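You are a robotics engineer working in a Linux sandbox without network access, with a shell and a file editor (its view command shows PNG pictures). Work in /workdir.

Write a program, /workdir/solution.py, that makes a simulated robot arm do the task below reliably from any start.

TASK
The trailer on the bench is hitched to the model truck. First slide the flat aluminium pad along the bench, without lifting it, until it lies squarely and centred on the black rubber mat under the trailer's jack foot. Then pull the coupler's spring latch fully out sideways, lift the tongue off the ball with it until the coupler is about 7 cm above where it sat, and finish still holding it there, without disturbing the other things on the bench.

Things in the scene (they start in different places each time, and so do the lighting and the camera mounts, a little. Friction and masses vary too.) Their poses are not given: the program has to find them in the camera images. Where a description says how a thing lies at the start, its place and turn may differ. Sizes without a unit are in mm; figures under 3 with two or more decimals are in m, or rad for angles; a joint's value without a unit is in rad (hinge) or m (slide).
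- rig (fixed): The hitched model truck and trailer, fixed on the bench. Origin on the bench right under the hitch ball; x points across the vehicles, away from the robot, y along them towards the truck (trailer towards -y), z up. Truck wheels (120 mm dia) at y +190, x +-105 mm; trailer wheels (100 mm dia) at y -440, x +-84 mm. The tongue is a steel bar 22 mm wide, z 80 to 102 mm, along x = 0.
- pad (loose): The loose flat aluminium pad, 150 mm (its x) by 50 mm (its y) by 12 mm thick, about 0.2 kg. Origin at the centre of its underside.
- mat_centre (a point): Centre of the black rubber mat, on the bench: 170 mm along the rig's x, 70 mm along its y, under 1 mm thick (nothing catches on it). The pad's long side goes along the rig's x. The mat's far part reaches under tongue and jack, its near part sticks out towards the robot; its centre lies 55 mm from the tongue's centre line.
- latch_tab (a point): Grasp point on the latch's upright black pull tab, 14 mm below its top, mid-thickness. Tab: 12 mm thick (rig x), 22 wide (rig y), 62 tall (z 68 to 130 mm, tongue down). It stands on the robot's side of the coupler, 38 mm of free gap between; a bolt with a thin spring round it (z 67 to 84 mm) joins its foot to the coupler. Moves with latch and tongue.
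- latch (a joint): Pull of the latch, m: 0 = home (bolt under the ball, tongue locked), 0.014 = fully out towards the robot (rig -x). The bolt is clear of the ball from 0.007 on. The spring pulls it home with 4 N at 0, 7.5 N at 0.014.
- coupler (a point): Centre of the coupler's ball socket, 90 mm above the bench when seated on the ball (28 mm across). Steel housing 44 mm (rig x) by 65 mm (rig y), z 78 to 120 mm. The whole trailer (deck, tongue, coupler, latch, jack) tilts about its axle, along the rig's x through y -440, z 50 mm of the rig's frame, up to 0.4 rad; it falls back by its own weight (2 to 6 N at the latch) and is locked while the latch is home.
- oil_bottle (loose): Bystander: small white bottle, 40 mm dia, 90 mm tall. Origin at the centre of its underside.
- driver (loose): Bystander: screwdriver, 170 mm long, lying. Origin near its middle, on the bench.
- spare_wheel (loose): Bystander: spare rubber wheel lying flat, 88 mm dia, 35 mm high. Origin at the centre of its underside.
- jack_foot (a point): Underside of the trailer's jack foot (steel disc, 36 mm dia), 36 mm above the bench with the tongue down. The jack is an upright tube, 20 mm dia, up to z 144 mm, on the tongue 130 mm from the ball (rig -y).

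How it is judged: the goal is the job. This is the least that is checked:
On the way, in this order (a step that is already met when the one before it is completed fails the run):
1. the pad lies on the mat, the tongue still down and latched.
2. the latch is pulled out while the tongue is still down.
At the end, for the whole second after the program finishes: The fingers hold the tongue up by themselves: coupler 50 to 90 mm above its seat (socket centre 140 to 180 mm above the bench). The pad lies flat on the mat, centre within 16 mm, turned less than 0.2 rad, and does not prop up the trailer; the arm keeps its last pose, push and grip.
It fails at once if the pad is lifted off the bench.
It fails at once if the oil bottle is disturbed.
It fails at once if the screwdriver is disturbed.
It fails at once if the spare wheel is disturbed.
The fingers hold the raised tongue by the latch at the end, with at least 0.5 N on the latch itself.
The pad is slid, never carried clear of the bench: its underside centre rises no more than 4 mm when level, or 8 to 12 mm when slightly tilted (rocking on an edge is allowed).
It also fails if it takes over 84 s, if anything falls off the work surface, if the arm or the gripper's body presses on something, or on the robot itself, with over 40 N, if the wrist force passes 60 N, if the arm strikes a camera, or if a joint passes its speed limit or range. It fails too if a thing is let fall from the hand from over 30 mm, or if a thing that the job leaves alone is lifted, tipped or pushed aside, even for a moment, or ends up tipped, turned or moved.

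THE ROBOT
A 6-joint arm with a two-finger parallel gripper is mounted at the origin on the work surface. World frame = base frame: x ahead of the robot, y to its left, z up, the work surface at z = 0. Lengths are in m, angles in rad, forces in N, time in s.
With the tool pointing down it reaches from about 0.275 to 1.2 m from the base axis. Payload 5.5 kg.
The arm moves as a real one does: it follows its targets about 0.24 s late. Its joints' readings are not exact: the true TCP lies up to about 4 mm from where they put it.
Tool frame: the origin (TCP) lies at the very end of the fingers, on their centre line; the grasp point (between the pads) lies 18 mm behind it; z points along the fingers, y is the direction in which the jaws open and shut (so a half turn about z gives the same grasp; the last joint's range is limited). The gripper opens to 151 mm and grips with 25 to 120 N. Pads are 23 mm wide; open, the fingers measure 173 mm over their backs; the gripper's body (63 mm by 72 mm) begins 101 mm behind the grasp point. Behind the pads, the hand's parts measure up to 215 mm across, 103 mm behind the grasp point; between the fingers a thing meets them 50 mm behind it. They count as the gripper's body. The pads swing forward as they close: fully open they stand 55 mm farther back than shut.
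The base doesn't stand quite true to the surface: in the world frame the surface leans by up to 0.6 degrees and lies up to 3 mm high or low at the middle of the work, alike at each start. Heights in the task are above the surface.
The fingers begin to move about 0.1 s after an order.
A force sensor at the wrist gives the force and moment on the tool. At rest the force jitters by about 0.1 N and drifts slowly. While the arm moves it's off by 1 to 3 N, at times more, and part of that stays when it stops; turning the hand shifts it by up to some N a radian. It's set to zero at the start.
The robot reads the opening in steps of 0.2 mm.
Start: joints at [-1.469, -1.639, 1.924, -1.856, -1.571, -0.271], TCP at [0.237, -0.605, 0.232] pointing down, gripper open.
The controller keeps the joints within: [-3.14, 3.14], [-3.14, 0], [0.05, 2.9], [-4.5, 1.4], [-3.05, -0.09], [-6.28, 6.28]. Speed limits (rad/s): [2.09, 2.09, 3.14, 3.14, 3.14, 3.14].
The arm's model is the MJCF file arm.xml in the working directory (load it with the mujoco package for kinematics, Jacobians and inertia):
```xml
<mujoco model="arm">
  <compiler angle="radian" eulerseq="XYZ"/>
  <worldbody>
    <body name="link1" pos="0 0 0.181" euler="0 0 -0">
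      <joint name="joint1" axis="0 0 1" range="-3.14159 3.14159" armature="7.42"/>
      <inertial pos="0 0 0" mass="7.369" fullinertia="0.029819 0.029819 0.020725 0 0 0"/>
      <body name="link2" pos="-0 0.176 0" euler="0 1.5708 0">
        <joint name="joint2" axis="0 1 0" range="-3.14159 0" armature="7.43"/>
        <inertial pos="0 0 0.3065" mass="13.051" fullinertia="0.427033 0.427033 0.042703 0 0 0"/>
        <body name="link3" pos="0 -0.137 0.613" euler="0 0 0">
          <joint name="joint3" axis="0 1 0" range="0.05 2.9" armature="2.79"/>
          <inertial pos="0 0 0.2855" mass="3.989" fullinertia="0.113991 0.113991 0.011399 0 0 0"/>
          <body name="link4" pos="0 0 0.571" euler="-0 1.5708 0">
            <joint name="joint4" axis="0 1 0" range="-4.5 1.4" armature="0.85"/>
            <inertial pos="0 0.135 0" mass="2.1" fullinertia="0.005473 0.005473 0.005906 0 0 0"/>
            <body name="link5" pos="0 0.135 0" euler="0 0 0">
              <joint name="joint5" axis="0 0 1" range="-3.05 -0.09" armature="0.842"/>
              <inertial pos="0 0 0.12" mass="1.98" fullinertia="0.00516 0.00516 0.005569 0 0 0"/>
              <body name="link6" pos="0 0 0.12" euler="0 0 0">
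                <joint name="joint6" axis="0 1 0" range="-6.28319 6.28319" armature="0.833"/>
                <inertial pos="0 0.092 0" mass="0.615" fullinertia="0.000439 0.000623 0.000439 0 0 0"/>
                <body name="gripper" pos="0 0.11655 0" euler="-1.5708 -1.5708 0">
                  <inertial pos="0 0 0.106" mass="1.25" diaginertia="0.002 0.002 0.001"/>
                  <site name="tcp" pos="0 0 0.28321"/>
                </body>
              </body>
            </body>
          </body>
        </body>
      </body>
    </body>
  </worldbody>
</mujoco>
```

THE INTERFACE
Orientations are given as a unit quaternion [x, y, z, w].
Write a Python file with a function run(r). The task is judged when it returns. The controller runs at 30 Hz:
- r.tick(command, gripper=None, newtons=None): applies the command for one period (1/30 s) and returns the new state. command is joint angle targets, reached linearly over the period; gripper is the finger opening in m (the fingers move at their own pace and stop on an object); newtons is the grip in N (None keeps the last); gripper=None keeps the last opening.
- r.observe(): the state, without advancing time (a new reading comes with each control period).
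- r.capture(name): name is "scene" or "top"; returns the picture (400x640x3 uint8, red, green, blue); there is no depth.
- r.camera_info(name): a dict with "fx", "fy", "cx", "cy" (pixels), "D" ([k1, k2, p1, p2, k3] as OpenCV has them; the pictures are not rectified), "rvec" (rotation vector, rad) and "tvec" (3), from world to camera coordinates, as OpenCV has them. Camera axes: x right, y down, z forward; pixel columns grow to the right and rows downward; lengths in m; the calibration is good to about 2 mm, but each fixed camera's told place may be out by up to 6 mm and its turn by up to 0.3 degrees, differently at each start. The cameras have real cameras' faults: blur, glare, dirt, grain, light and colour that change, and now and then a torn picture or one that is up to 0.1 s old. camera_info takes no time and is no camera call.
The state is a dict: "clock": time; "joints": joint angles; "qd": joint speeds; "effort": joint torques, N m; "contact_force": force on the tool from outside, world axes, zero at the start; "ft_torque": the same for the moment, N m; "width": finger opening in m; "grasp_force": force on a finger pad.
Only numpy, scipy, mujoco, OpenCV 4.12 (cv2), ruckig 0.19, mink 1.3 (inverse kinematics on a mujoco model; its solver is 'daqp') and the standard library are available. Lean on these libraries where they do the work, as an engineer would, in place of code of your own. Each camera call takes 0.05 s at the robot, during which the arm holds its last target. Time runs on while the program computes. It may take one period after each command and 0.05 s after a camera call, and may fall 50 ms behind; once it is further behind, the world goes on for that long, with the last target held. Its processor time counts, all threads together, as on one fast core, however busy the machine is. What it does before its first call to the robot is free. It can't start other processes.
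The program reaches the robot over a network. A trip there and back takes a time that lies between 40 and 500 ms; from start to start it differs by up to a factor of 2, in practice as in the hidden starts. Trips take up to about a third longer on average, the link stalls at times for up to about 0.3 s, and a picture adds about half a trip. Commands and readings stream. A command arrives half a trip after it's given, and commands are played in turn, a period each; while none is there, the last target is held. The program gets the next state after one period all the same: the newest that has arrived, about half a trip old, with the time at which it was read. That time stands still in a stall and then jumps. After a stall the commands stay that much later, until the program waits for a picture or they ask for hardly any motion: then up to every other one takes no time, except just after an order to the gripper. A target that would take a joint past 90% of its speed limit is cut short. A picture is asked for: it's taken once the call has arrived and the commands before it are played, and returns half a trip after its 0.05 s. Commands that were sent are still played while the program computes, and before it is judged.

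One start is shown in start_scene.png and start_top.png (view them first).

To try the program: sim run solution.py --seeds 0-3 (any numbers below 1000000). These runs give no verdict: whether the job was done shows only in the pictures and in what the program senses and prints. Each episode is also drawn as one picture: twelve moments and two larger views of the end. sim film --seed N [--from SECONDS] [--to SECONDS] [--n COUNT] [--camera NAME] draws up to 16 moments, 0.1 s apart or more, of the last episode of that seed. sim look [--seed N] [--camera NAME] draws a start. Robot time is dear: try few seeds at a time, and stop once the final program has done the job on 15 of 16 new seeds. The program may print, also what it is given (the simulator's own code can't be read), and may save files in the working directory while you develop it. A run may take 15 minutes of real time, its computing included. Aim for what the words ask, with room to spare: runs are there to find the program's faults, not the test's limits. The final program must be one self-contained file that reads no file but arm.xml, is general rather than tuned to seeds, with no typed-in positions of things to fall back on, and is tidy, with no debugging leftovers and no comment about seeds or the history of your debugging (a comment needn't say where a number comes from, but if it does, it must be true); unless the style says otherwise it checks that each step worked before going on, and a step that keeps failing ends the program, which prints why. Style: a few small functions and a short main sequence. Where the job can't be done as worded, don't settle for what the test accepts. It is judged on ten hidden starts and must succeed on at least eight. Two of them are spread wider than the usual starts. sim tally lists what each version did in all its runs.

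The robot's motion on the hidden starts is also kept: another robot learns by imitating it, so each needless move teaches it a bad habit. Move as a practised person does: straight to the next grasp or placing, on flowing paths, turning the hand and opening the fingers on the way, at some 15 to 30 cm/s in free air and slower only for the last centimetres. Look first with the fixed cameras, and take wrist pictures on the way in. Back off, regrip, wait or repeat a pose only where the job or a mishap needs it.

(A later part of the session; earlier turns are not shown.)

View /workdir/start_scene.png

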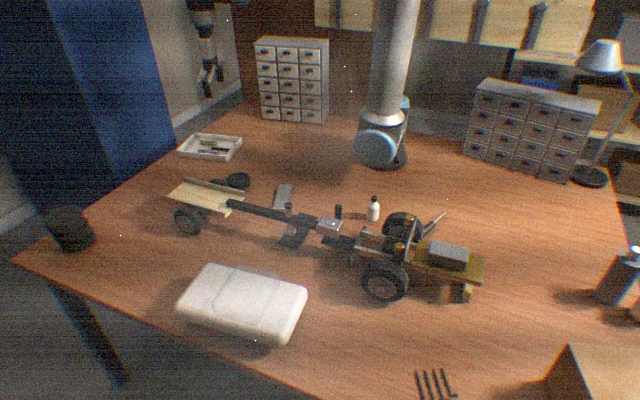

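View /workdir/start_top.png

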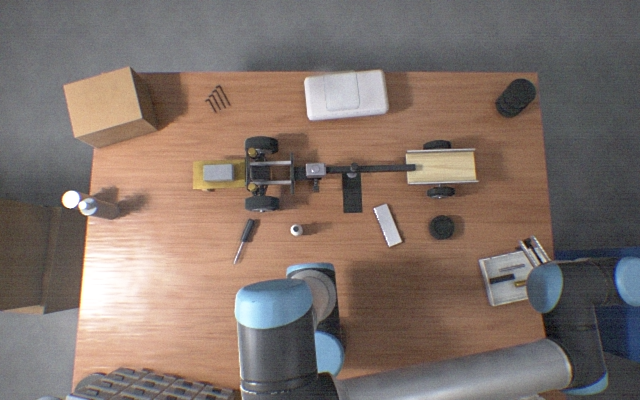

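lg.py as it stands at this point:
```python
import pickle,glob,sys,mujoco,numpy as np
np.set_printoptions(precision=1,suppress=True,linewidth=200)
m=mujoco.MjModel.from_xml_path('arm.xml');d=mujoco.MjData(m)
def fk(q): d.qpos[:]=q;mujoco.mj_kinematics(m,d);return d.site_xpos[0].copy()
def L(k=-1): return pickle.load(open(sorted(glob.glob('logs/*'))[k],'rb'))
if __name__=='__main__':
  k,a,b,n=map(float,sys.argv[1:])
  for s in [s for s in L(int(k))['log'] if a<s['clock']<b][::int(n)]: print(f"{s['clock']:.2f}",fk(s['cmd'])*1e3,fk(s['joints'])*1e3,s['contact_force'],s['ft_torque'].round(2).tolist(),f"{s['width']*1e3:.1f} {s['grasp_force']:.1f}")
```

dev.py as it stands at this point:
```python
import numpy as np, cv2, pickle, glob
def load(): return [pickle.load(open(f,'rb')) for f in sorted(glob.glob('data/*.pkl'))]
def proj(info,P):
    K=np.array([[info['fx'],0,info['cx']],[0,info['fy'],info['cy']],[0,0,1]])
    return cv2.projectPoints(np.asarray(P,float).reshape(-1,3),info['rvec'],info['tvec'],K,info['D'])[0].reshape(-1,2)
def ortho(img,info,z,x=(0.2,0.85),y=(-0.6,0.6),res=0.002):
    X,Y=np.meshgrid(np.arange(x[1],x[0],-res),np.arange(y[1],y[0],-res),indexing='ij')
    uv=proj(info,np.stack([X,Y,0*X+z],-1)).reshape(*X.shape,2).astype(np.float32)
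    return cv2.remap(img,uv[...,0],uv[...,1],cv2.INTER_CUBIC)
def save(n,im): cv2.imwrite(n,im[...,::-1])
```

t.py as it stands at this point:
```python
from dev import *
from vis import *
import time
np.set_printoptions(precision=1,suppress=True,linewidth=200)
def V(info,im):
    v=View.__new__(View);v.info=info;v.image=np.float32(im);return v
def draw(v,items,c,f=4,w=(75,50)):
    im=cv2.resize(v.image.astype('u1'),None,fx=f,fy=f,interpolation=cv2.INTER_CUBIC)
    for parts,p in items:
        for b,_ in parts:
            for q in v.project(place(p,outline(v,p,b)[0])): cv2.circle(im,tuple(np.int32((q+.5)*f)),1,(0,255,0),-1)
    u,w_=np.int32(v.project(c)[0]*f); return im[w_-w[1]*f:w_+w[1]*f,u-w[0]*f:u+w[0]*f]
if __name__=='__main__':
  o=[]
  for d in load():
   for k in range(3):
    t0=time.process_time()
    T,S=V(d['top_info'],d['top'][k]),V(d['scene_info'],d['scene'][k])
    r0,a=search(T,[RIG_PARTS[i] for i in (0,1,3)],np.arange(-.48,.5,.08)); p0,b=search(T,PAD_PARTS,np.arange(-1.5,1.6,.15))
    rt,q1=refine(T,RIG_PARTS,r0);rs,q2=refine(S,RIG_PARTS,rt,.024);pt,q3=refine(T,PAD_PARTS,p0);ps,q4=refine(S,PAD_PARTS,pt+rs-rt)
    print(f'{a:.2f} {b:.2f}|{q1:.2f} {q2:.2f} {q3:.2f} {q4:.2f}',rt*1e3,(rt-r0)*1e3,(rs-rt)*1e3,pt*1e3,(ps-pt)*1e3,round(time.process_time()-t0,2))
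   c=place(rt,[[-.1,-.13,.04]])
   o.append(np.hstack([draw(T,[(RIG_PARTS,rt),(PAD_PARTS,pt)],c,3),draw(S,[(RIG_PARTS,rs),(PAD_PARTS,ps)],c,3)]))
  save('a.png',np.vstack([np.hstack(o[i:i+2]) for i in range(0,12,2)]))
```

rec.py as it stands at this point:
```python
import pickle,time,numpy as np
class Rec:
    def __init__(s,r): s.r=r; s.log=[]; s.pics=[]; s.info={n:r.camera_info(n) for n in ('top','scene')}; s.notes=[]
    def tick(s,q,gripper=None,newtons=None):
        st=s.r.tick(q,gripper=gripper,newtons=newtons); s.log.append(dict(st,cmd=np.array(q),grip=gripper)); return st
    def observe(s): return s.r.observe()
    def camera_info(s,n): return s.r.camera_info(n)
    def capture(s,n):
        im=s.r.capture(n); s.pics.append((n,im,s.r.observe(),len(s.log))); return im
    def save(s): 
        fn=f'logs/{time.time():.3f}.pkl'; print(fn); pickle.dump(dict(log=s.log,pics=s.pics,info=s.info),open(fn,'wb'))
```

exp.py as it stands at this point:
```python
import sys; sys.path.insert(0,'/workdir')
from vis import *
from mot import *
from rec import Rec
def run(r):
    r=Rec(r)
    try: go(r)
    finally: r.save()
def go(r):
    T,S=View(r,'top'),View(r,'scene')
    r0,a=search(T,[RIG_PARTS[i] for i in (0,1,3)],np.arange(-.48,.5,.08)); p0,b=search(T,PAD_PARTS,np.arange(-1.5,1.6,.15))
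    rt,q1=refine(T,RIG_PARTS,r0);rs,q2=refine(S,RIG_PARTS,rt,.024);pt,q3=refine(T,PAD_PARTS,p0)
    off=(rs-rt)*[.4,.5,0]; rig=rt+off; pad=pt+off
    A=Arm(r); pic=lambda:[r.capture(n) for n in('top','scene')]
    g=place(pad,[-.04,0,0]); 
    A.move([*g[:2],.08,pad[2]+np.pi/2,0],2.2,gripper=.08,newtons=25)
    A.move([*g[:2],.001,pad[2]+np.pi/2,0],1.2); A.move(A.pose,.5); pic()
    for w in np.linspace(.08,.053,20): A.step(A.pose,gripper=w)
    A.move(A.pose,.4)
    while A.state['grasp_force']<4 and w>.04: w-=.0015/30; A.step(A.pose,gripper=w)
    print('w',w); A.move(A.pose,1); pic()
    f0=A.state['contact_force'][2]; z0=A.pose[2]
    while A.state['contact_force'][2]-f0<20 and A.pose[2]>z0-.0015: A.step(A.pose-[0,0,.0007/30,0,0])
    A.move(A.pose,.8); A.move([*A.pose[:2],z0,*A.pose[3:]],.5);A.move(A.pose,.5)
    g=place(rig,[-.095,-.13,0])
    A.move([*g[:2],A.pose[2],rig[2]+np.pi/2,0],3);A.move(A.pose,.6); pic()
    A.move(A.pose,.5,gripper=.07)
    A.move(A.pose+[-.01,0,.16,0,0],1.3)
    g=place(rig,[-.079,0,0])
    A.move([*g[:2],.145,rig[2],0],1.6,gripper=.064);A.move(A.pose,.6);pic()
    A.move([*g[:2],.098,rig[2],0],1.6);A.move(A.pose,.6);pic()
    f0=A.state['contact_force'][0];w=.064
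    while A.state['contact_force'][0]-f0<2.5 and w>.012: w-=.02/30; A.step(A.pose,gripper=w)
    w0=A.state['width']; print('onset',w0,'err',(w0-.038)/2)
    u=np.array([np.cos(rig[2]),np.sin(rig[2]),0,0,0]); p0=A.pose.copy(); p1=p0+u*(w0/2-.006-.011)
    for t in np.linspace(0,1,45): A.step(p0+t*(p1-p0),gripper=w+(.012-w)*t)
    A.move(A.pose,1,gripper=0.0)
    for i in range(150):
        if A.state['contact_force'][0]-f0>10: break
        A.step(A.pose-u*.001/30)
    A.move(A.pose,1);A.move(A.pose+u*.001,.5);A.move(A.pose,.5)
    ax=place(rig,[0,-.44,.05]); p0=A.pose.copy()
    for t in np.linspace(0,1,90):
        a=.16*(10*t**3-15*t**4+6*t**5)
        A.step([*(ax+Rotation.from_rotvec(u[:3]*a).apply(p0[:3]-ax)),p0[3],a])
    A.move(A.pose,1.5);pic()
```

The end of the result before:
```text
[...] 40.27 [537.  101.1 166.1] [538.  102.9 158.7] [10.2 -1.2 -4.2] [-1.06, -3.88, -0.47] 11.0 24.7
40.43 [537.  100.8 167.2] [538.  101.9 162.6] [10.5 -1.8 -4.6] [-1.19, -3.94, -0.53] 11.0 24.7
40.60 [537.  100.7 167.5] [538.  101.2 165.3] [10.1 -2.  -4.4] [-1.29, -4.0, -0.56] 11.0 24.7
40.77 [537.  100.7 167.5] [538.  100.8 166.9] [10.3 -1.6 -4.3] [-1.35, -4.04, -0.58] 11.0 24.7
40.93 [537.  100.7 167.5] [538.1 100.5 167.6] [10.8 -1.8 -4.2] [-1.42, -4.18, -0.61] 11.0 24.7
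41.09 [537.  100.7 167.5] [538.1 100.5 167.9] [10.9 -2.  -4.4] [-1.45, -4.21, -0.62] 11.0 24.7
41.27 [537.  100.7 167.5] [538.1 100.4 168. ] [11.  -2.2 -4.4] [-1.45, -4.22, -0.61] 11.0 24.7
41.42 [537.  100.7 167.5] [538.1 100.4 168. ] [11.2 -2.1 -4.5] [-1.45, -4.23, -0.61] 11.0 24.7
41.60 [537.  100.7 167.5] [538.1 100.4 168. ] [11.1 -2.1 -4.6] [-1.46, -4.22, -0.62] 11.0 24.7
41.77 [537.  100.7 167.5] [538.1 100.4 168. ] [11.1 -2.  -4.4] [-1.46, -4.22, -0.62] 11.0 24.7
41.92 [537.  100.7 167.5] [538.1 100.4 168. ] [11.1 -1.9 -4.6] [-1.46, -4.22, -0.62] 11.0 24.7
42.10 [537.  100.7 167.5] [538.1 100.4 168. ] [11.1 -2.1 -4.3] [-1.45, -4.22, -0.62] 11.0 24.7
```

```bash
cd /workdir; cat > pv.py <<'E'
from lg import *
import cv2
l=L(int(sys.argv[1]))
o=[]
for n in ('top','scene'):
    o.append([cv2.resize(im[90:290,220:440] if n=='top' else im[90:290,200:420],None,fx=2,fy=2,interpolation=cv2.INTER_CUBIC) for m_,im,_,_ in l['pics'] if m_==n][1:])
o=[np.vstack([a,b]) for a,b in zip(*o)]
cv2.imwrite('a.png',np.vstack([np.hstack(o[:3]),np.hstack(o[3:6])])[...,::-1])
E
python pv.py -1
```

View /workdir/a.png

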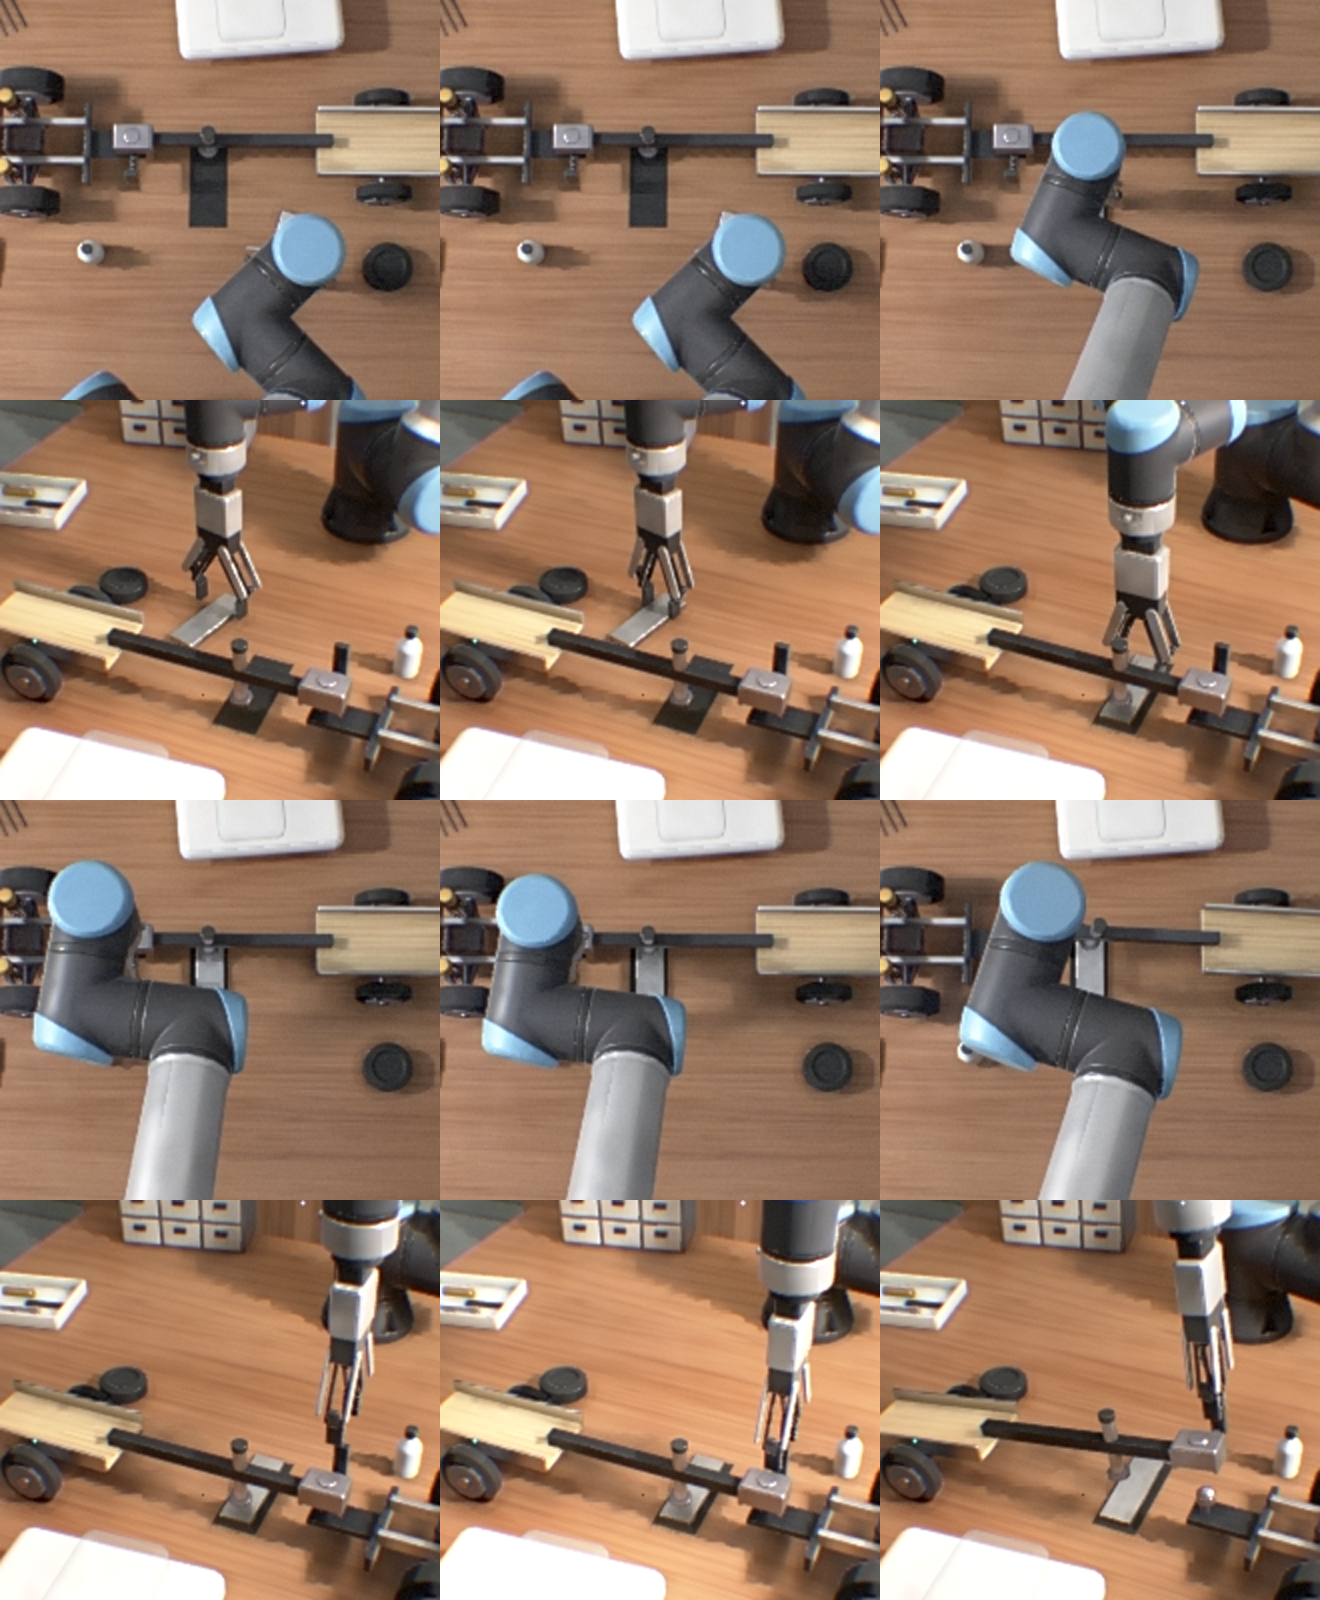

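```bash
cd /workdir; python - <<'E'
s=open('exp.py').read()
s=s[:s.index("    g=place(pad")]+'''    for g,yaw,T in ((place(pad,[-.04,0,0]),pad[2],2.2),(place(rig,[-.1,-.13,0]),rig[2],1.2)):
        A.move([*g[:2],.04,yaw+np.pi/2,0],T,gripper=.08,newtons=25)
        A.move([*g[:2],-.006,yaw+np.pi/2,0],.9); A.move(A.pose,.6); r.capture('top')
        f0=A.state['contact_force'][2]
        while A.state['contact_force'][2]-f0<2.5 and A.pose[2]>-.02: A.step(A.pose-[0,0,.001/30,0,0])
        print('touch',(A.position()*1e3).round(1))
        A.move(A.pose+[0,0,.002,0,0],.1);A.move([*g[:2],.04,yaw+np.pi/2,0],.6)
'''
open('exp2.py','w').write(s)
E
for s in 0 1 5 7 9; do sim run exp2.py --seeds $s | grep -v -e drawn -e '1 run' -e printed; done
python - <<'E'
from dev import *
for k,d in enumerate(load()):
  for n in ('top','scene'):
    g=[cv2.GaussianBlur(x.astype('f4').mean(2),(0,0),1) for x in d[n]]; g=[(x-x.mean())/x.std() for x in g]
    for i in range(3):
      sh=[cv2.phaseCorrelate(g[i][a:a+40].copy(),g[(i+1)%3][a:a+40].copy())[0][0] for a in range(0,400,40)]
      if np.abs(sh).max()>.5: print(k,n,i,np.round(sh,1))
E
```

```text
seed 0: ran (22.65 s, 0.76 s of it while the program computed)
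  peaks (forces smoothed over 0.04 s; joint_speed as a share of its limit): {'wrist_N': 12.08, 'joint_speed': 0.3}
    touch [ 377.2 -131.1  -11.2]
    touch [494.8 -41.3 -11.4]
    logs/1799224596.437.pkl
seed 1: ran (23.22 s, 0.71 s of it while the program computed)
  peaks (forces smoothed over 0.04 s; joint_speed as a share of its limit): {'wrist_N': 9.91, 'joint_speed': 0.31}
    touch [ 495.7 -205.6  -11.5]
    touch [605.1 -60.5 -11.6]
    logs/1799224614.701.pkl
seed 5: ran (22.26 s, 0.78 s of it while the program computed)
  peaks (forces smoothed over 0.04 s; joint_speed as a share of its limit): {'wrist_N': 12.02, 'joint_speed': 0.4}
    touch [400.1 -53.7 -11.1]
    touch [530.2  70.  -11.2]
    logs/1799224631.853.pkl
seed 7: ran (22.55 s, 0.73 s of it while the program computed)
  peaks (forces smoothed over 0.04 s; joint_speed as a share of its limit): {'wrist_N': 13.09, 'joint_speed': 0.28}
    touch [ 350.  -222.   -11.2]
    touch [ 475.2 -121.5  -11.4]
    logs/1799224649.065.pkl
seed 9: ran (22.66 s, 0.78 s of it while the program computed)
  peaks (forces smoothed over 0.04 s; joint_speed as a share of its limit): {'wrist_N': 9.64, 'joint_speed': 0.29}
    touch [ 410.8 -242.1  -11.3]
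    touch [ 516.5 -131.1  -11.5]
    logs/1799224668.037.pkl
```

```bash
cd /workdir; cat > t3.py <<'E'
from t import *
from lg import L,fk
from scipy.optimize import least_squares
o=[]
for k in range(1,7):
    l=L(k)
    for n,im,st,_ in [p for p in l['pics'][2:] if p[0]=='top'][:5]:
        v=V(l['info']['top'],im); p=fk(st['joints']); ch=v.channel((-1,0,1))
        a=np.linspace(0,2*np.pi,60,endpoint=False); ring=np.c_[np.cos(a),np.sin(a),0*a]
        res=[]
        for h in (.44,.46):
            def f(x):
                g=lambda R:map_coordinates(ch,v.project(p+[x[0]/1e3,x[1]/1e3,h]+ring*R/1e3).T[::-1],order=1)
                return -np.mean(g(x[2]-1.5)-g(x[2]+1.5))
            x0=min(itertools.product(range(-15,16,3),range(-15,16,3),(42,46)),key=f)
            x=minimize(f,x0,method='Powell'); res+=[x.x]
        print(k,p*1e3,*res,round(x.fun))
        b=cv2.resize(im,None,fx=5,fy=5,interpolation=cv2.INTER_CUBIC)
        P=v.project(p+[x.x[0]/1e3,x.x[1]/1e3,h]+ring*x.x[2]/1e3)
        for q in P: cv2.circle(b,tuple(np.int32((q+.5)*5)),1,(255,0,0),-1)
        u,w=np.int32(P.mean(0)*5);o.append(b[w-150:w+150,u-150:u+150])
save('a.png',np.vstack([np.hstack(o[i:i+5]) for i in (0,5,10)]))
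E
python t3.py
```

View /workdir/a.png

```text
1 [ 399.7 -145.3    1.1] [ 0.4 -3.4 45.9] [-1.7 -1.  45. ] -30
1 [ 399.9 -145.4    1.1] [ 0.1 -3.3 46. ] [-2.  -0.9 45. ] -30
1 [529.1 -16.    0.9] [ 0.2 -5.  45.7] [-4.5 -5.2 44.7] -29
1 [543.8 114.  145. ] [ 0.8 -5.8 45.8] [-5.1 -9.2 44.7] -32
1 [543.8 114.1  98. ] [ 1.  -5.6 45.5] [-4.7 -8.9 44.7] -31
2 [ 377.2 -131.1   -6. ] [ 3.3  0.3 45.5] [ 1.5  2.2 44.5] -31
2 [494.8 -41.3  -6. ] [ 4.2 -1.6 45.3] [-0.1 -1.6 44.3] -26
3 [ 495.7 -205.6   -6. ] [-5.1  7.9 44.8] [-9.6 11.4 43.9] -27
3 [605.  -60.5  -6. ] [-5.4  6.  44.5] [-12.    6.5  43.6] -19
4 [400.  -53.7  -5.9] [-1.1 -0.2 45.4] [-3.6  0.5 44.5] -33
4 [530.2  70.   -5.9] [-0.4 -2.4 45.1] [-5.5 -4.2 44.1] -25
5 [ 350. -222.   -6.] [-2.4 -1.2 45.8] [-4.   2.6 44.8] -31
5 [ 475.1 -121.5   -5.8] [-2.9 -2.6 45.9] [-7.1 -0.8 44.9] -27
6 [ 410.7 -242.1   -5.9] [ 5.1  3.2 46.8] [ 2.4  7.4 45.8] -35
6 [ 516.5 -131.1   -6. ] [ 5.   2.  46.6] [ 0.2  4.  45.6] -30
```

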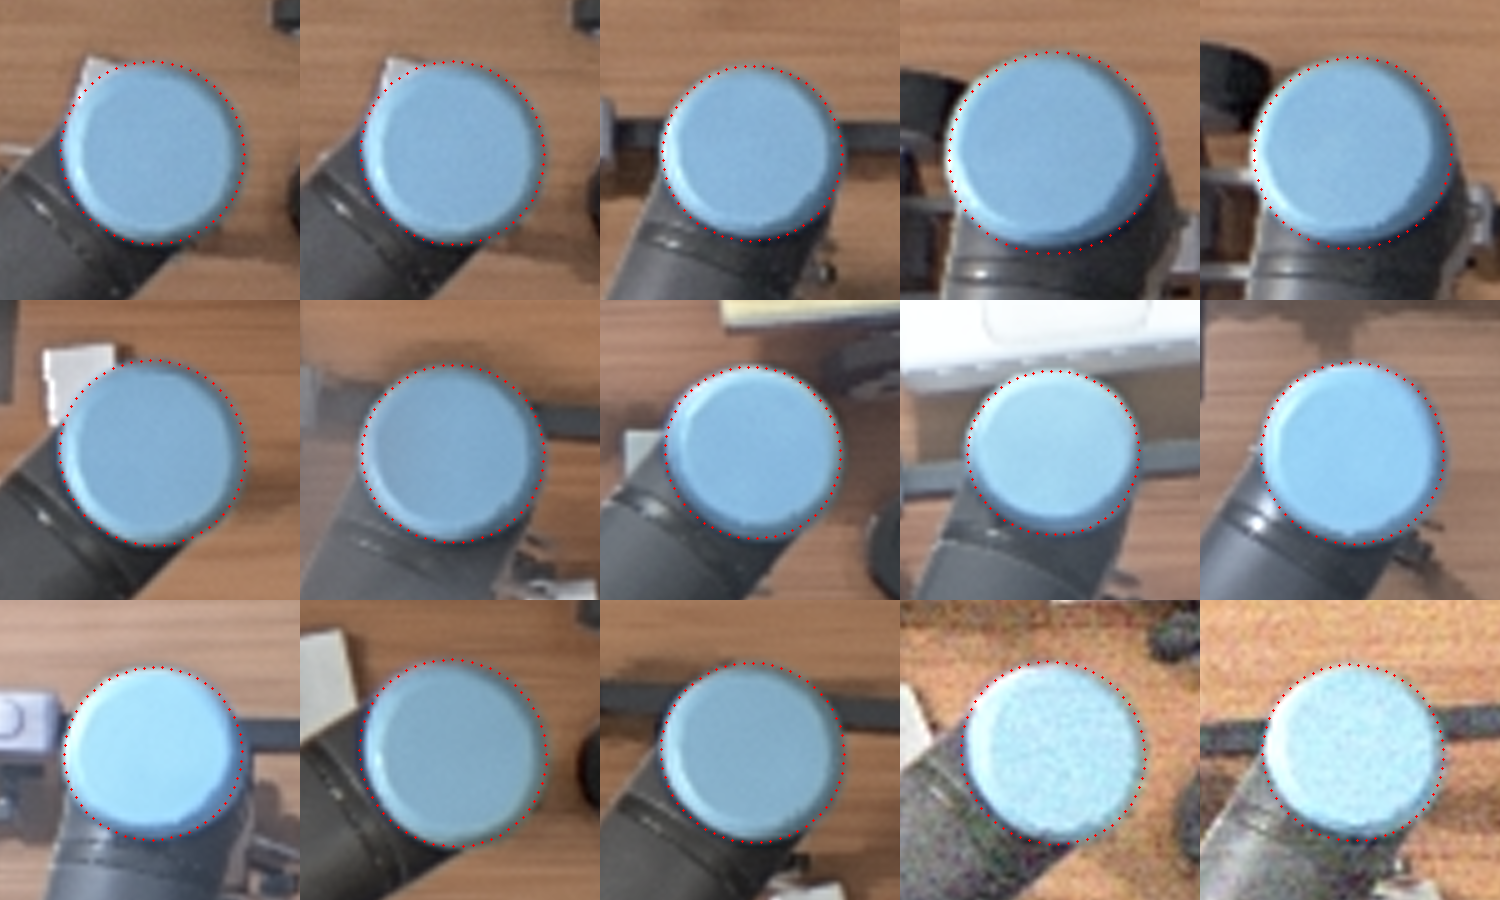

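```bash
cd /workdir; cat > solution.py <<'E'
"""Slide the pad onto the mat, then unlatch the trailer's coupler and hold its tongue up.

A bench pose is (x, y, yaw). A hand pose is (x, y, z, yaw, tilt): the fingers point down,
the jaws open along the direction yaw, and tilt turns the hand about that direction.
"""
import itertools

import cv2
import mink
import mujoco
import numpy as np
import ruckig
from scipy.spatial.transform import Rotation

DT = 1 / 30
TRIES = 3

# Points in the rig's frame.
MAT_CENTRE = np.array([-0.055, -0.130, 0.0])
TAB_GRASP = np.array([-0.066, 0.0, 0.116])
AXLE = np.array([0.0, -0.440, 0.050])

PAD_GRASP = np.array([-0.040, 0.0, 0.0])  # off centre, so that the hand stays clear of the tongue
PAD_PINCH = 0.0498  # opening that holds the pad lightly enough to slip when it is pressed down
PAD_PRESS = 0.0012  # the hand sinks this far during the slide, which keeps the pad on the bench
TAB_OPENING = 0.044  # puts the far finger in the middle of the gap behind the tab
STOP_FORCE = 10.5  # more than the latch's spring can give, so the latch is at its stop
LIFT_ANGLE = 0.162  # raises the coupler by 70 mm


class Failed(Exception):
    """A step did not work."""


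def require(condition, reason):
    if not condition:
        raise Failed(reason)


def place(pose, points):
    """World coordinates of points given in the frame of a bench pose."""
    c, s = np.cos(pose[2]), np.sin(pose[2])
    return np.asarray(points) @ [[c, s, 0], [-s, c, 0], [0, 0, 1]] + [pose[0], pose[1], 0]


# ---------------------------------------------------------------- seeing

def box(centre, size):
    return np.array(centre) + np.array(list(itertools.product((-0.5, 0.5), repeat=3))) * size


def disc(radius, height):
    return np.array([(radius * np.cos(a), radius * np.sin(a), height) for a in np.radians(range(0, 360, 15))])


# A model is a list of convex parts, each with a colour mix in which it outshines its surroundings.
DARK, METAL, BLUE = (-0.6, -0.4, 0.0), (-0.4, 0.0, 1.0), (-1.0, 0.0, 1.0)
RIG = [(box(MAT_CENTRE, (0.170, 0.070, 0.0)), DARK),
       (box((0.0, -0.187, 0.091), (0.022, 0.306, 0.022)), DARK),  # tongue
       (box((0.0, -0.002, 0.099), (0.044, 0.065, 0.042)), METAL),  # coupler
       (box((-0.066, 0.0, 0.099), (0.012, 0.022, 0.062)), DARK)]  # latch tab
PAD = [(box((0.0, 0.0, 0.006), (0.150, 0.050, 0.012)), METAL)]
WRIST_CAP = disc(0.0457, 0.438)  # the arm's blue cap, relative to the downward-pointing TCP


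class View:
    """One picture with its camera's calibration."""

    def __init__(self, r, name):
        self.info = r.camera_info(name)
        self.image = cv2.GaussianBlur(np.float32(r.capture(name)), (0, 0), 0.7)

    def project(self, points):
        c = self.info
        matrix = np.array([[c["fx"], 0, c["cx"]], [0, c["fy"], c["cy"]], [0, 0, 1]])
        pixels = cv2.projectPoints(points.reshape(-1, 3), c["rvec"], c["tvec"], matrix, c["D"])[0]
        return pixels.reshape(points.shape[:-1] + (2,))

    def sample(self, pixels, mix):
        channel = cv2.transform(self.image, np.float32([mix]))
        return cv2.remap(channel, np.float32(pixels), None, cv2.INTER_LINEAR)


def search(view, model, yaws):
    """Rough pose of a model anywhere in front of the robot, by normalised template matching."""
    step = 0.005
    grid = np.mgrid[0.25:0.95:step, -0.55:0.55:step].transpose(1, 2, 0)
    scores = np.zeros((len(yaws),) + grid.shape[:2])
    for points, mix in model:
        plan = view.sample(view.project(np.insert(grid, 2, points[:, 2].max(), axis=2)), mix)
        plan -= plan.mean()
        reach = int(np.linalg.norm(points[:, :2], axis=1).max() / step) + 4
        for score, yaw in zip(scores, yaws):
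            cells = np.int32(np.round(place((0, 0, yaw), points)[:, 1::-1] / step)) + reach
            inside = cv2.fillConvexPoly(np.zeros((2 * reach + 1,) * 2, np.float32), cv2.convexHull(cells), 1)
            window = cv2.dilate(inside, np.ones((7, 7)))
            window /= window.sum()
            kernel = window * (inside - (window * inside).sum())
            variance = cv2.filter2D(plan ** 2, -1, window) - cv2.filter2D(plan, -1, window) ** 2
            score += cv2.filter2D(plan, -1, kernel) / np.sqrt((variance + 9) * (kernel * inside).sum())
    k, i, j = np.unravel_index(scores.argmax(), scores.shape)
    return np.append(grid[i, j], yaws[k])


def silhouette(view, pose, points):
    """Samples along a convex part's outline, and their outward normals in the picture."""
    pixels = view.project(place(pose, points))
    hull = cv2.convexHull(np.float32(pixels), returnPoints=False).ravel()
    samples, normals = [], []
    for a, b in zip(hull, np.roll(hull, -1)):
        du, dv = pixels[b] - pixels[a]
        length = np.hypot(du, dv)
        for along in np.arange(1, length, 2):
            samples.append(points[a] + (points[b] - points[a]) * along / length)
            normals.append((dv / length, -du / length))
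    return np.array(samples), np.array(normals)


def fit(view, model, pose, name, span=0.02, support=0.6):
    """The pose within span of the given one whose outlines lie best on the picture's edges."""
    for scale in (span, span / 4, span / 16):
        steps = np.linspace(-scale, scale, 11)
        shifts = np.array(list(itertools.product(steps, steps, 10 * steps[2:9])))
        contrast = []
        for points, mix in model:
            samples, normals = silhouette(view, pose, points)
            pixels = view.project(place(pose, samples))
            slopes = [(view.project(place(pose + d, samples)) - pixels) / 1e-3 for d in 1e-3 * np.eye(3)]
            moved = pixels + np.tensordot(shifts, slopes, 1)
            contrast.append(view.sample(moved - 0.7 * normals, mix) - view.sample(moved + 0.7 * normals, mix))
        contrast = np.hstack(contrast)
        best = np.arcsinh(contrast / 10).sum(axis=1).argmax()
        pose = pose + shifts[best]
    require(np.mean(contrast[best] > 2) > support, f"cannot make out the {name}")
    return pose


def retry(step, recover=None):
    """Run a step until it works; the last failure is passed on."""
    for _ in range(TRIES - 1):
        try:
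            return step()
        except Failed as reason:
            print(f"Trying again: {reason}")
            if recover:
                recover()
    return step()


def survey(r):
    """Rig and pad as the top camera sees them, and the rig as the scene camera sees it."""
    top, scene = View(r, "top"), View(r, "scene")
    rig = fit(top, RIG, search(top, RIG[:3], np.arange(-0.48, 0.5, 0.08)), "rig")
    pad = fit(top, PAD, search(top, PAD, rig[2] + np.arange(-1.5, 1.6, 0.15)), "pad", support=0.75)
    return rig, pad, fit(scene, RIG, rig, "rig", span=0.025, support=0.5)


def camera_error(arm):
    """How far the top camera misplaces things, judged by where it sees the arm's own wrist."""
    top = View(arm.r, "top")
    x, y, z = arm.position()
    seen = fit(top, [(WRIST_CAP + [0, 0, z], BLUE)], np.array([x, y, 0.0]), "wrist")
    return np.array([seen[0] - x, seen[1] - y, 0.0])


def pad_error(r, rig_in_scene):
    """The pad's offset from the mat's centre (x, y, yaw), in the scene camera."""
    mat = np.append(place(rig_in_scene, MAT_CENTRE)[:2], rig_in_scene[2])
    return fit(View(r, "scene"), PAD, mat, "pad on the mat", support=0.4) - mat


# ---------------------------------------------------------------- moving

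def progress(length, speed):
    """Jerk-limited fractions of a move, one per control period, ending at 1."""
    move, profile = ruckig.InputParameter(1), ruckig.Trajectory(1)
    move.current_position, move.target_position = [0.0], [length]
    move.max_velocity, move.max_acceleration, move.max_jerk = [speed], [0.7], [3.0]
    ruckig.Ruckig(1).calculate(move, profile)
    times = np.linspace(0, profile.duration, int(profile.duration / DT) + 2)[1:]
    return np.array([profile.at_time(t)[0][0] for t in times]) / length


class Arm:
    """Streams hand poses to the robot; pose is the last one commanded."""

    def __init__(self, r):
        self.r = r
        model = mujoco.MjModel.from_xml_path("arm.xml")
        self.commanded, self.measured = mink.Configuration(model), mink.Configuration(model)
        self.task = mink.FrameTask("tcp", "site", position_cost=1.0, orientation_cost=1.0)
        self.commanded.update(r.observe()["joints"])
        tool = self.commanded.get_transform_frame_to_world("tcp", "site")
        jaws = -tool.rotation().as_matrix()[:, 1]
        self.pose = np.append(tool.translation(), [np.arctan2(jaws[1], jaws[0]), 0.0])

    def position(self):
        self.measured.update(self.r.observe()["joints"])
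        return self.measured.get_transform_frame_to_world("tcp", "site").translation()

    def force(self):
        return np.array(self.r.observe()["contact_force"])

    def holds(self, width):
        state = self.r.observe()
        return abs(state["width"] - width) < 0.003 and state["grasp_force"] > 2

    def step(self, pose, **grip):
        self.pose = np.array(pose)
        turn = Rotation.from_euler("ZX", pose[3:]).as_matrix() @ [[0, -1, 0], [-1, 0, 0], [0, 0, -1]]
        self.task.set_target(mink.SE3.from_rotation_and_translation(mink.SO3.from_matrix(turn), self.pose[:3]))
        for _ in range(2):
            velocity = mink.solve_ik(self.commanded, [self.task], DT, "daqp", limits=[])
            self.commanded.integrate_inplace(velocity, DT)
        self.r.tick(self.commanded.q, **grip)

    def hold(self, seconds, **grip):
        for i in range(round(seconds / DT)):
            self.step(self.pose, **(grip if i == 0 else {}))

    def glide(self, *legs, opening=None, overlap=0.45):
        """Follow straight legs (pose, speed), rounding each corner by starting the next leg early.

        The fingers go to the given opening halfway along.
        """
        path = self.pose[None]
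        for pose, speed in legs:
            change = np.array(pose) - path[-1]
            length = max(np.linalg.norm(change[:3]), 0.15 * np.abs(change[3:]).max(), 1e-4)
            leg = np.outer(progress(length, speed), change)
            shared = min(round(overlap / DT), len(path) // 2, len(leg))
            path = np.pad(path, ((0, len(leg) - shared), (0, 0)), mode="edge")
            path[-len(leg):] += leg
        for i, pose in enumerate(path):
            self.step(pose, gripper=opening if i == len(path) // 2 else None)

    def withdraw(self, opening):
        """Let go and rise clear of the rig."""
        self.hold(0.3, gripper=opening)
        self.glide((at_height(self.pose, 0.18), 0.2))


def at_height(pose, z):
    return np.array([pose[0], pose[1], z, pose[3], pose[4]])


# ---------------------------------------------------------------- the job

def grip_pad(arm, pad):
    """Pinch the pad across its width, fingertips 4 mm above the bench; returns the camera's error."""
    grasp = np.append(place(pad, PAD_GRASP), [pad[2] + np.pi / 2, 0.0])
    arm.glide((at_height(grasp, 0.05), 0.3), (grasp, 0.1), opening=0.084)
    arm.hold(0.2)
    arm.hold(0.4, gripper=PAD_PINCH, newtons=25)
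    error = retry(lambda: camera_error(arm))
    require(arm.holds(0.050), "the fingers missed the pad")
    return error


def slide_pad(arm, pad, rig, rig_in_scene):
    """Slide the pinched pad to the middle of the mat, and correct it if it is seen to lie off."""
    # The jaws have centred the pad across its width but have not moved it along its length.
    along = (arm.pose[:2] - pad[:2]) @ [np.cos(pad[2]), np.sin(pad[2])]
    target = np.append(place(rig, MAT_CENTRE + [along, 0, -PAD_PRESS]), [rig[2] + np.pi / 2, 0.0])
    arm.glide((arm.pose - [0, 0, PAD_PRESS / 3, 0, 0], 0.01), (target, 0.15))
    for _ in range(TRIES):
        arm.hold(0.4)
        dx, dy, dyaw = retry(lambda: pad_error(arm.r, rig_in_scene))
        if np.hypot(dx, dy) < 0.008 and abs(dyaw) < 0.1:
            return
        swing = dyaw * along * np.array([-np.sin(rig[2]), np.cos(rig[2])])
        arm.glide((arm.pose - [dx + swing[0], dy + swing[1], 0, dyaw, 0], 0.05))
    raise Failed("the pad does not come to lie on the middle of the mat")


def place_pad(arm):
    """Find everything and put the pad on the mat; returns the rig's pose in the arm's frame."""
    rig, pad, rig_in_scene = retry(lambda: survey(arm.r))
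    error = grip_pad(arm, pad)
    slide_pad(arm, pad - error, rig - error, rig_in_scene)
    return rig - error


def pull_latch(arm, rig):
    """Grip the tab and draw it to its stop; returns the pose that holds it there."""
    out = -np.array([np.cos(rig[2]), np.sin(rig[2]), 0, 0, 0])
    # The grasp lies a little on the springy side, so that the jaws never force the latch inwards.
    grasp = np.append(place(rig, TAB_GRASP - [0.003, 0, 0.018]), [rig[2], 0.0])
    arm.glide((at_height(arm.pose, 0.155), 0.25), (at_height(grasp, 0.155), 0.25), (grasp, 0.1),
              opening=TAB_OPENING)
    arm.hold(0.3)
    unloaded = arm.force()
    arm.hold(0.3, gripper=0.0, newtons=40)
    speed = 0.0
    while (unloaded - arm.force()) @ out[:3] < STOP_FORCE:
        pulled = (arm.pose - grasp) @ out
        require(pulled < 0.028, "the latch does not reach its stop")
        speed += np.clip((0.02 if pulled < 0.007 else 0.004) - speed, -0.003, 0.003)
        arm.step(arm.pose + out * speed * DT)
    require(arm.holds(0.012), "the fingers missed the latch's tab")
    # The readings lag, so the command has run on past the stop: keep just the arm's give.
    return arm.pose - out * ((arm.pose[:3] - arm.position()) @ out[:3] - 0.003)


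def lift_tongue(arm, rig, hold):
    """Swing the hand about the trailer's axle, with the latch held out."""
    axle, axis = place(rig, AXLE), np.array([np.cos(rig[2]), np.sin(rig[2]), 0.0])
    start, overrun = arm.position(), arm.pose - hold
    for share in progress(0.07, 0.08):
        angle = share * LIFT_ANGLE
        point = axle + Rotation.from_rotvec(axis * angle).apply(hold[:3] - axle)
        arm.step(np.append(point, [hold[3], angle]) + (1 - share) * overrun)
    arm.hold(0.9)
    require(arm.holds(0.012), "the tab slipped out of the fingers")
    require(arm.position()[2] - start[2] > 0.06, "the tongue did not come up")


def run(r):
    arm = Arm(r)
    lookout = arm.pose

    def step_aside():
        arm.withdraw(0.084)
        arm.glide((lookout, 0.3))

    try:
        rig = retry(lambda: place_pad(arm), recover=step_aside)
        arm.hold(0.2, gripper=0.066)
        hold = retry(lambda: pull_latch(arm, rig), recover=lambda: arm.withdraw(TAB_OPENING))
        lift_tongue(arm, rig, hold)
        print("Done: the pad is on the mat and the tongue is held up by the latch.")
    except Failed as reason:
        print(f"Stopped: {reason}")
E
cat > wrap.py <<'E'
import sys; sys.path.insert(0,'/workdir')
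import numpy as np, solution as S
from rec import Rec
np.set_printoptions(precision=1,suppress=True,linewidth=200)
def run(r):
    r=Rec(r)
    def spy(n,f):
        g=getattr(S,n)
        def h(*a,**k):
            x=g(*a,**k); print(f"{r.observe()['clock']:.1f}",n,f(x,a)); return x
        setattr(S,n,h)
    spy('survey',lambda x,a:(np.array(x)*1e3).ravel())
    spy('camera_error',lambda x,a:(x*1e3,round(r.observe()['grasp_force'],1)))
    spy('pad_error',lambda x,a:x*1e3)
    def e(x,a):
        arm,rig=a; p=arm.position()-S.place(rig,S.TAB_GRASP); return 'tab x err',round(1e3*(p[0]*np.cos(rig[2])+p[1]*np.sin(rig[2]))+14,1)
    spy('pull_latch',e)
    try:
        S.run(r); print(r.observe()['contact_force']); r.capture('scene'); r.capture('top')
    finally: r.save()
E
cat > t4.py <<'E'
from dev import *
import solution as S,time
np.set_printoptions(precision=1,suppress=True,linewidth=200)
class R:
    def __init__(s,d,k): s.d=d;s.k=k
    def camera_info(s,n): return s.d[n+'_info']
    def capture(s,n): return s.d[n][s.k]
for d in load():
  for k in (0,2):
    t=time.process_time(); x=S.survey(R(d,k)); print(np.array(x).ravel()*1e3,round(time.process_time()-t,2))
E
python t4.py; sim run wrap.py --seeds 0-1
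```

```text
[ 610.5   81.2  -80.   422.2 -126.   102.5  595.2   79.7  -73.7] 0.52
[ 610.5   81.2  -80.   422.2 -126.   102.5  595.2   79.7  -73.7] 0.48
[ 688.5   79.5   75.   529.2 -201.2    5.   705.7   72.6   68.8] 0.5
[ 689.2   79.5   70.   529.  -201.5    2.5  705.5   72.6   70. ] 0.48
[ 674.8   78.7  -67.5  484.2 -149.3 -425.   671.    85.9  -61.2] 0.47
[ 674.    79.   -65.   484.  -149.5 -427.5  670.6   86.2  -58.7] 0.45
[ 621.2  112.7   12.5  437.  -158.  -262.5  624.4  117.4   15.6] 0.46
[ 621.5  112.7   12.5  437.  -158.  -262.5  624.9  117.1   12.5] 0.45
[ 614.8   59.2  -72.5  421.5 -200.  -332.5  614.8   59.9  -63.1] 0.45
[ 615.    59.   -72.5  421.2 -199.8 -330.   615.9   59.9  -66.2] 0.46
[ 635.2  197.   -40.   436.8  -67.8 -395.   637.1  193.6  -36.9] 0.45
[ 634.8  197.2  -37.5  436.8  -67.8 -392.5  635.7  194.1  -31.2] 0.45
[ 684.    98.5  -12.5  515.  -148.8 -155.   690.9  100.4   -9.4] 0.44
[ 684.2   98.   -12.5  515.  -148.8 -155.   690.8  100.5   -9.4] 0.44
[ 581.8    2.3  -42.5  390.  -215.5  217.5  578.9    6.6  -45.6] 0.46
[ 581.8    2.3  -42.5  390.  -215.5  217.5  578.9    6.6  -45.6] 0.46
[ 626.2    8.5   45.   469.8 -270.5  -60.   633.1   12.3   48.1] 0.45
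[ 626.2    8.5   45.   469.8 -270.5  -60.   633.4   12.3   48.1] 0.46
[ 613.5    0.2   37.5  450.  -229.5  377.5  606.6    4.6   50. ] 0.46
[ 613.5    0.2   37.5  450.  -229.5  385.   606.6    4.6   50. ] 0.46
[ 656.8   43.   -62.5  461.  -240.3  222.5  660.5   51.1  -53.1] 0.46
[ 656.2   43.2  -60.   461.  -240.5  222.5  660.9   51.4  -53.7] 0.46
[ 655.2   24.5  -72.5  454.2 -182.3 -370.   660.2   21.4  -63.1] 0.45
[ 655.2   24.   -72.5  454.2 -182.3 -370.   660.6   21.2  -63.1] 0.44
seed 0: ran (17.67 s, 0.48 s of it while the program computed)
  peaks (forces smoothed over 0.04 s; joint_speed as a share of its limit): {'wrist_N': 24.33, 'joint_speed': 0.6}
  printed:
    1.0 survey [ 610.5   81.2  -80.   422.2 -126.   102.5  595.2   79.7  -73.7]
    4.8 camera_error (array([3.8, 0. , 0. ]), 2.9)
    7.0 pad_error [ -6.2  -2.  -50. ]
    13.6 pull_latch ('tab x err', np.float64(-4.5))
    Done: the pad is on the mat and the tongue is held up by the latch.
    [25.7 -5.5 -4.3]
    logs/1799224971.751.pkl
seed 1: ran (18.07 s, 0.46 s of it while the program computed)
  peaks (forces smoothed over 0.04 s; joint_speed as a share of its limit): {'wrist_N': 25.25, 'joint_speed': 0.58}
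  printed:
    1.0 survey [ 688.5   79.5   75.   529.2 -201.2    5.   705.7   72.6   68.8]
    4.7 camera_error (array([-4.8,  7.5,  0. ]), 14.4)
    7.2 pad_error [ -9.8 -11.7  27.5]
    8.6 pad_error [-4.2 -1.5 37.5]
    13.9 pull_latch ('tab x err', np.float64(0.2))
    Done: the pad is on the mat and the tongue is held up by the latch.
    [23.  -0.1 -7.6]
    logs/1799224973.065.pkl
seed 0 drawn, picture: /workdir/pics/film_21_0.png
seed 1 drawn, picture: /workdir/pics/film_21_1.png
2 run
```

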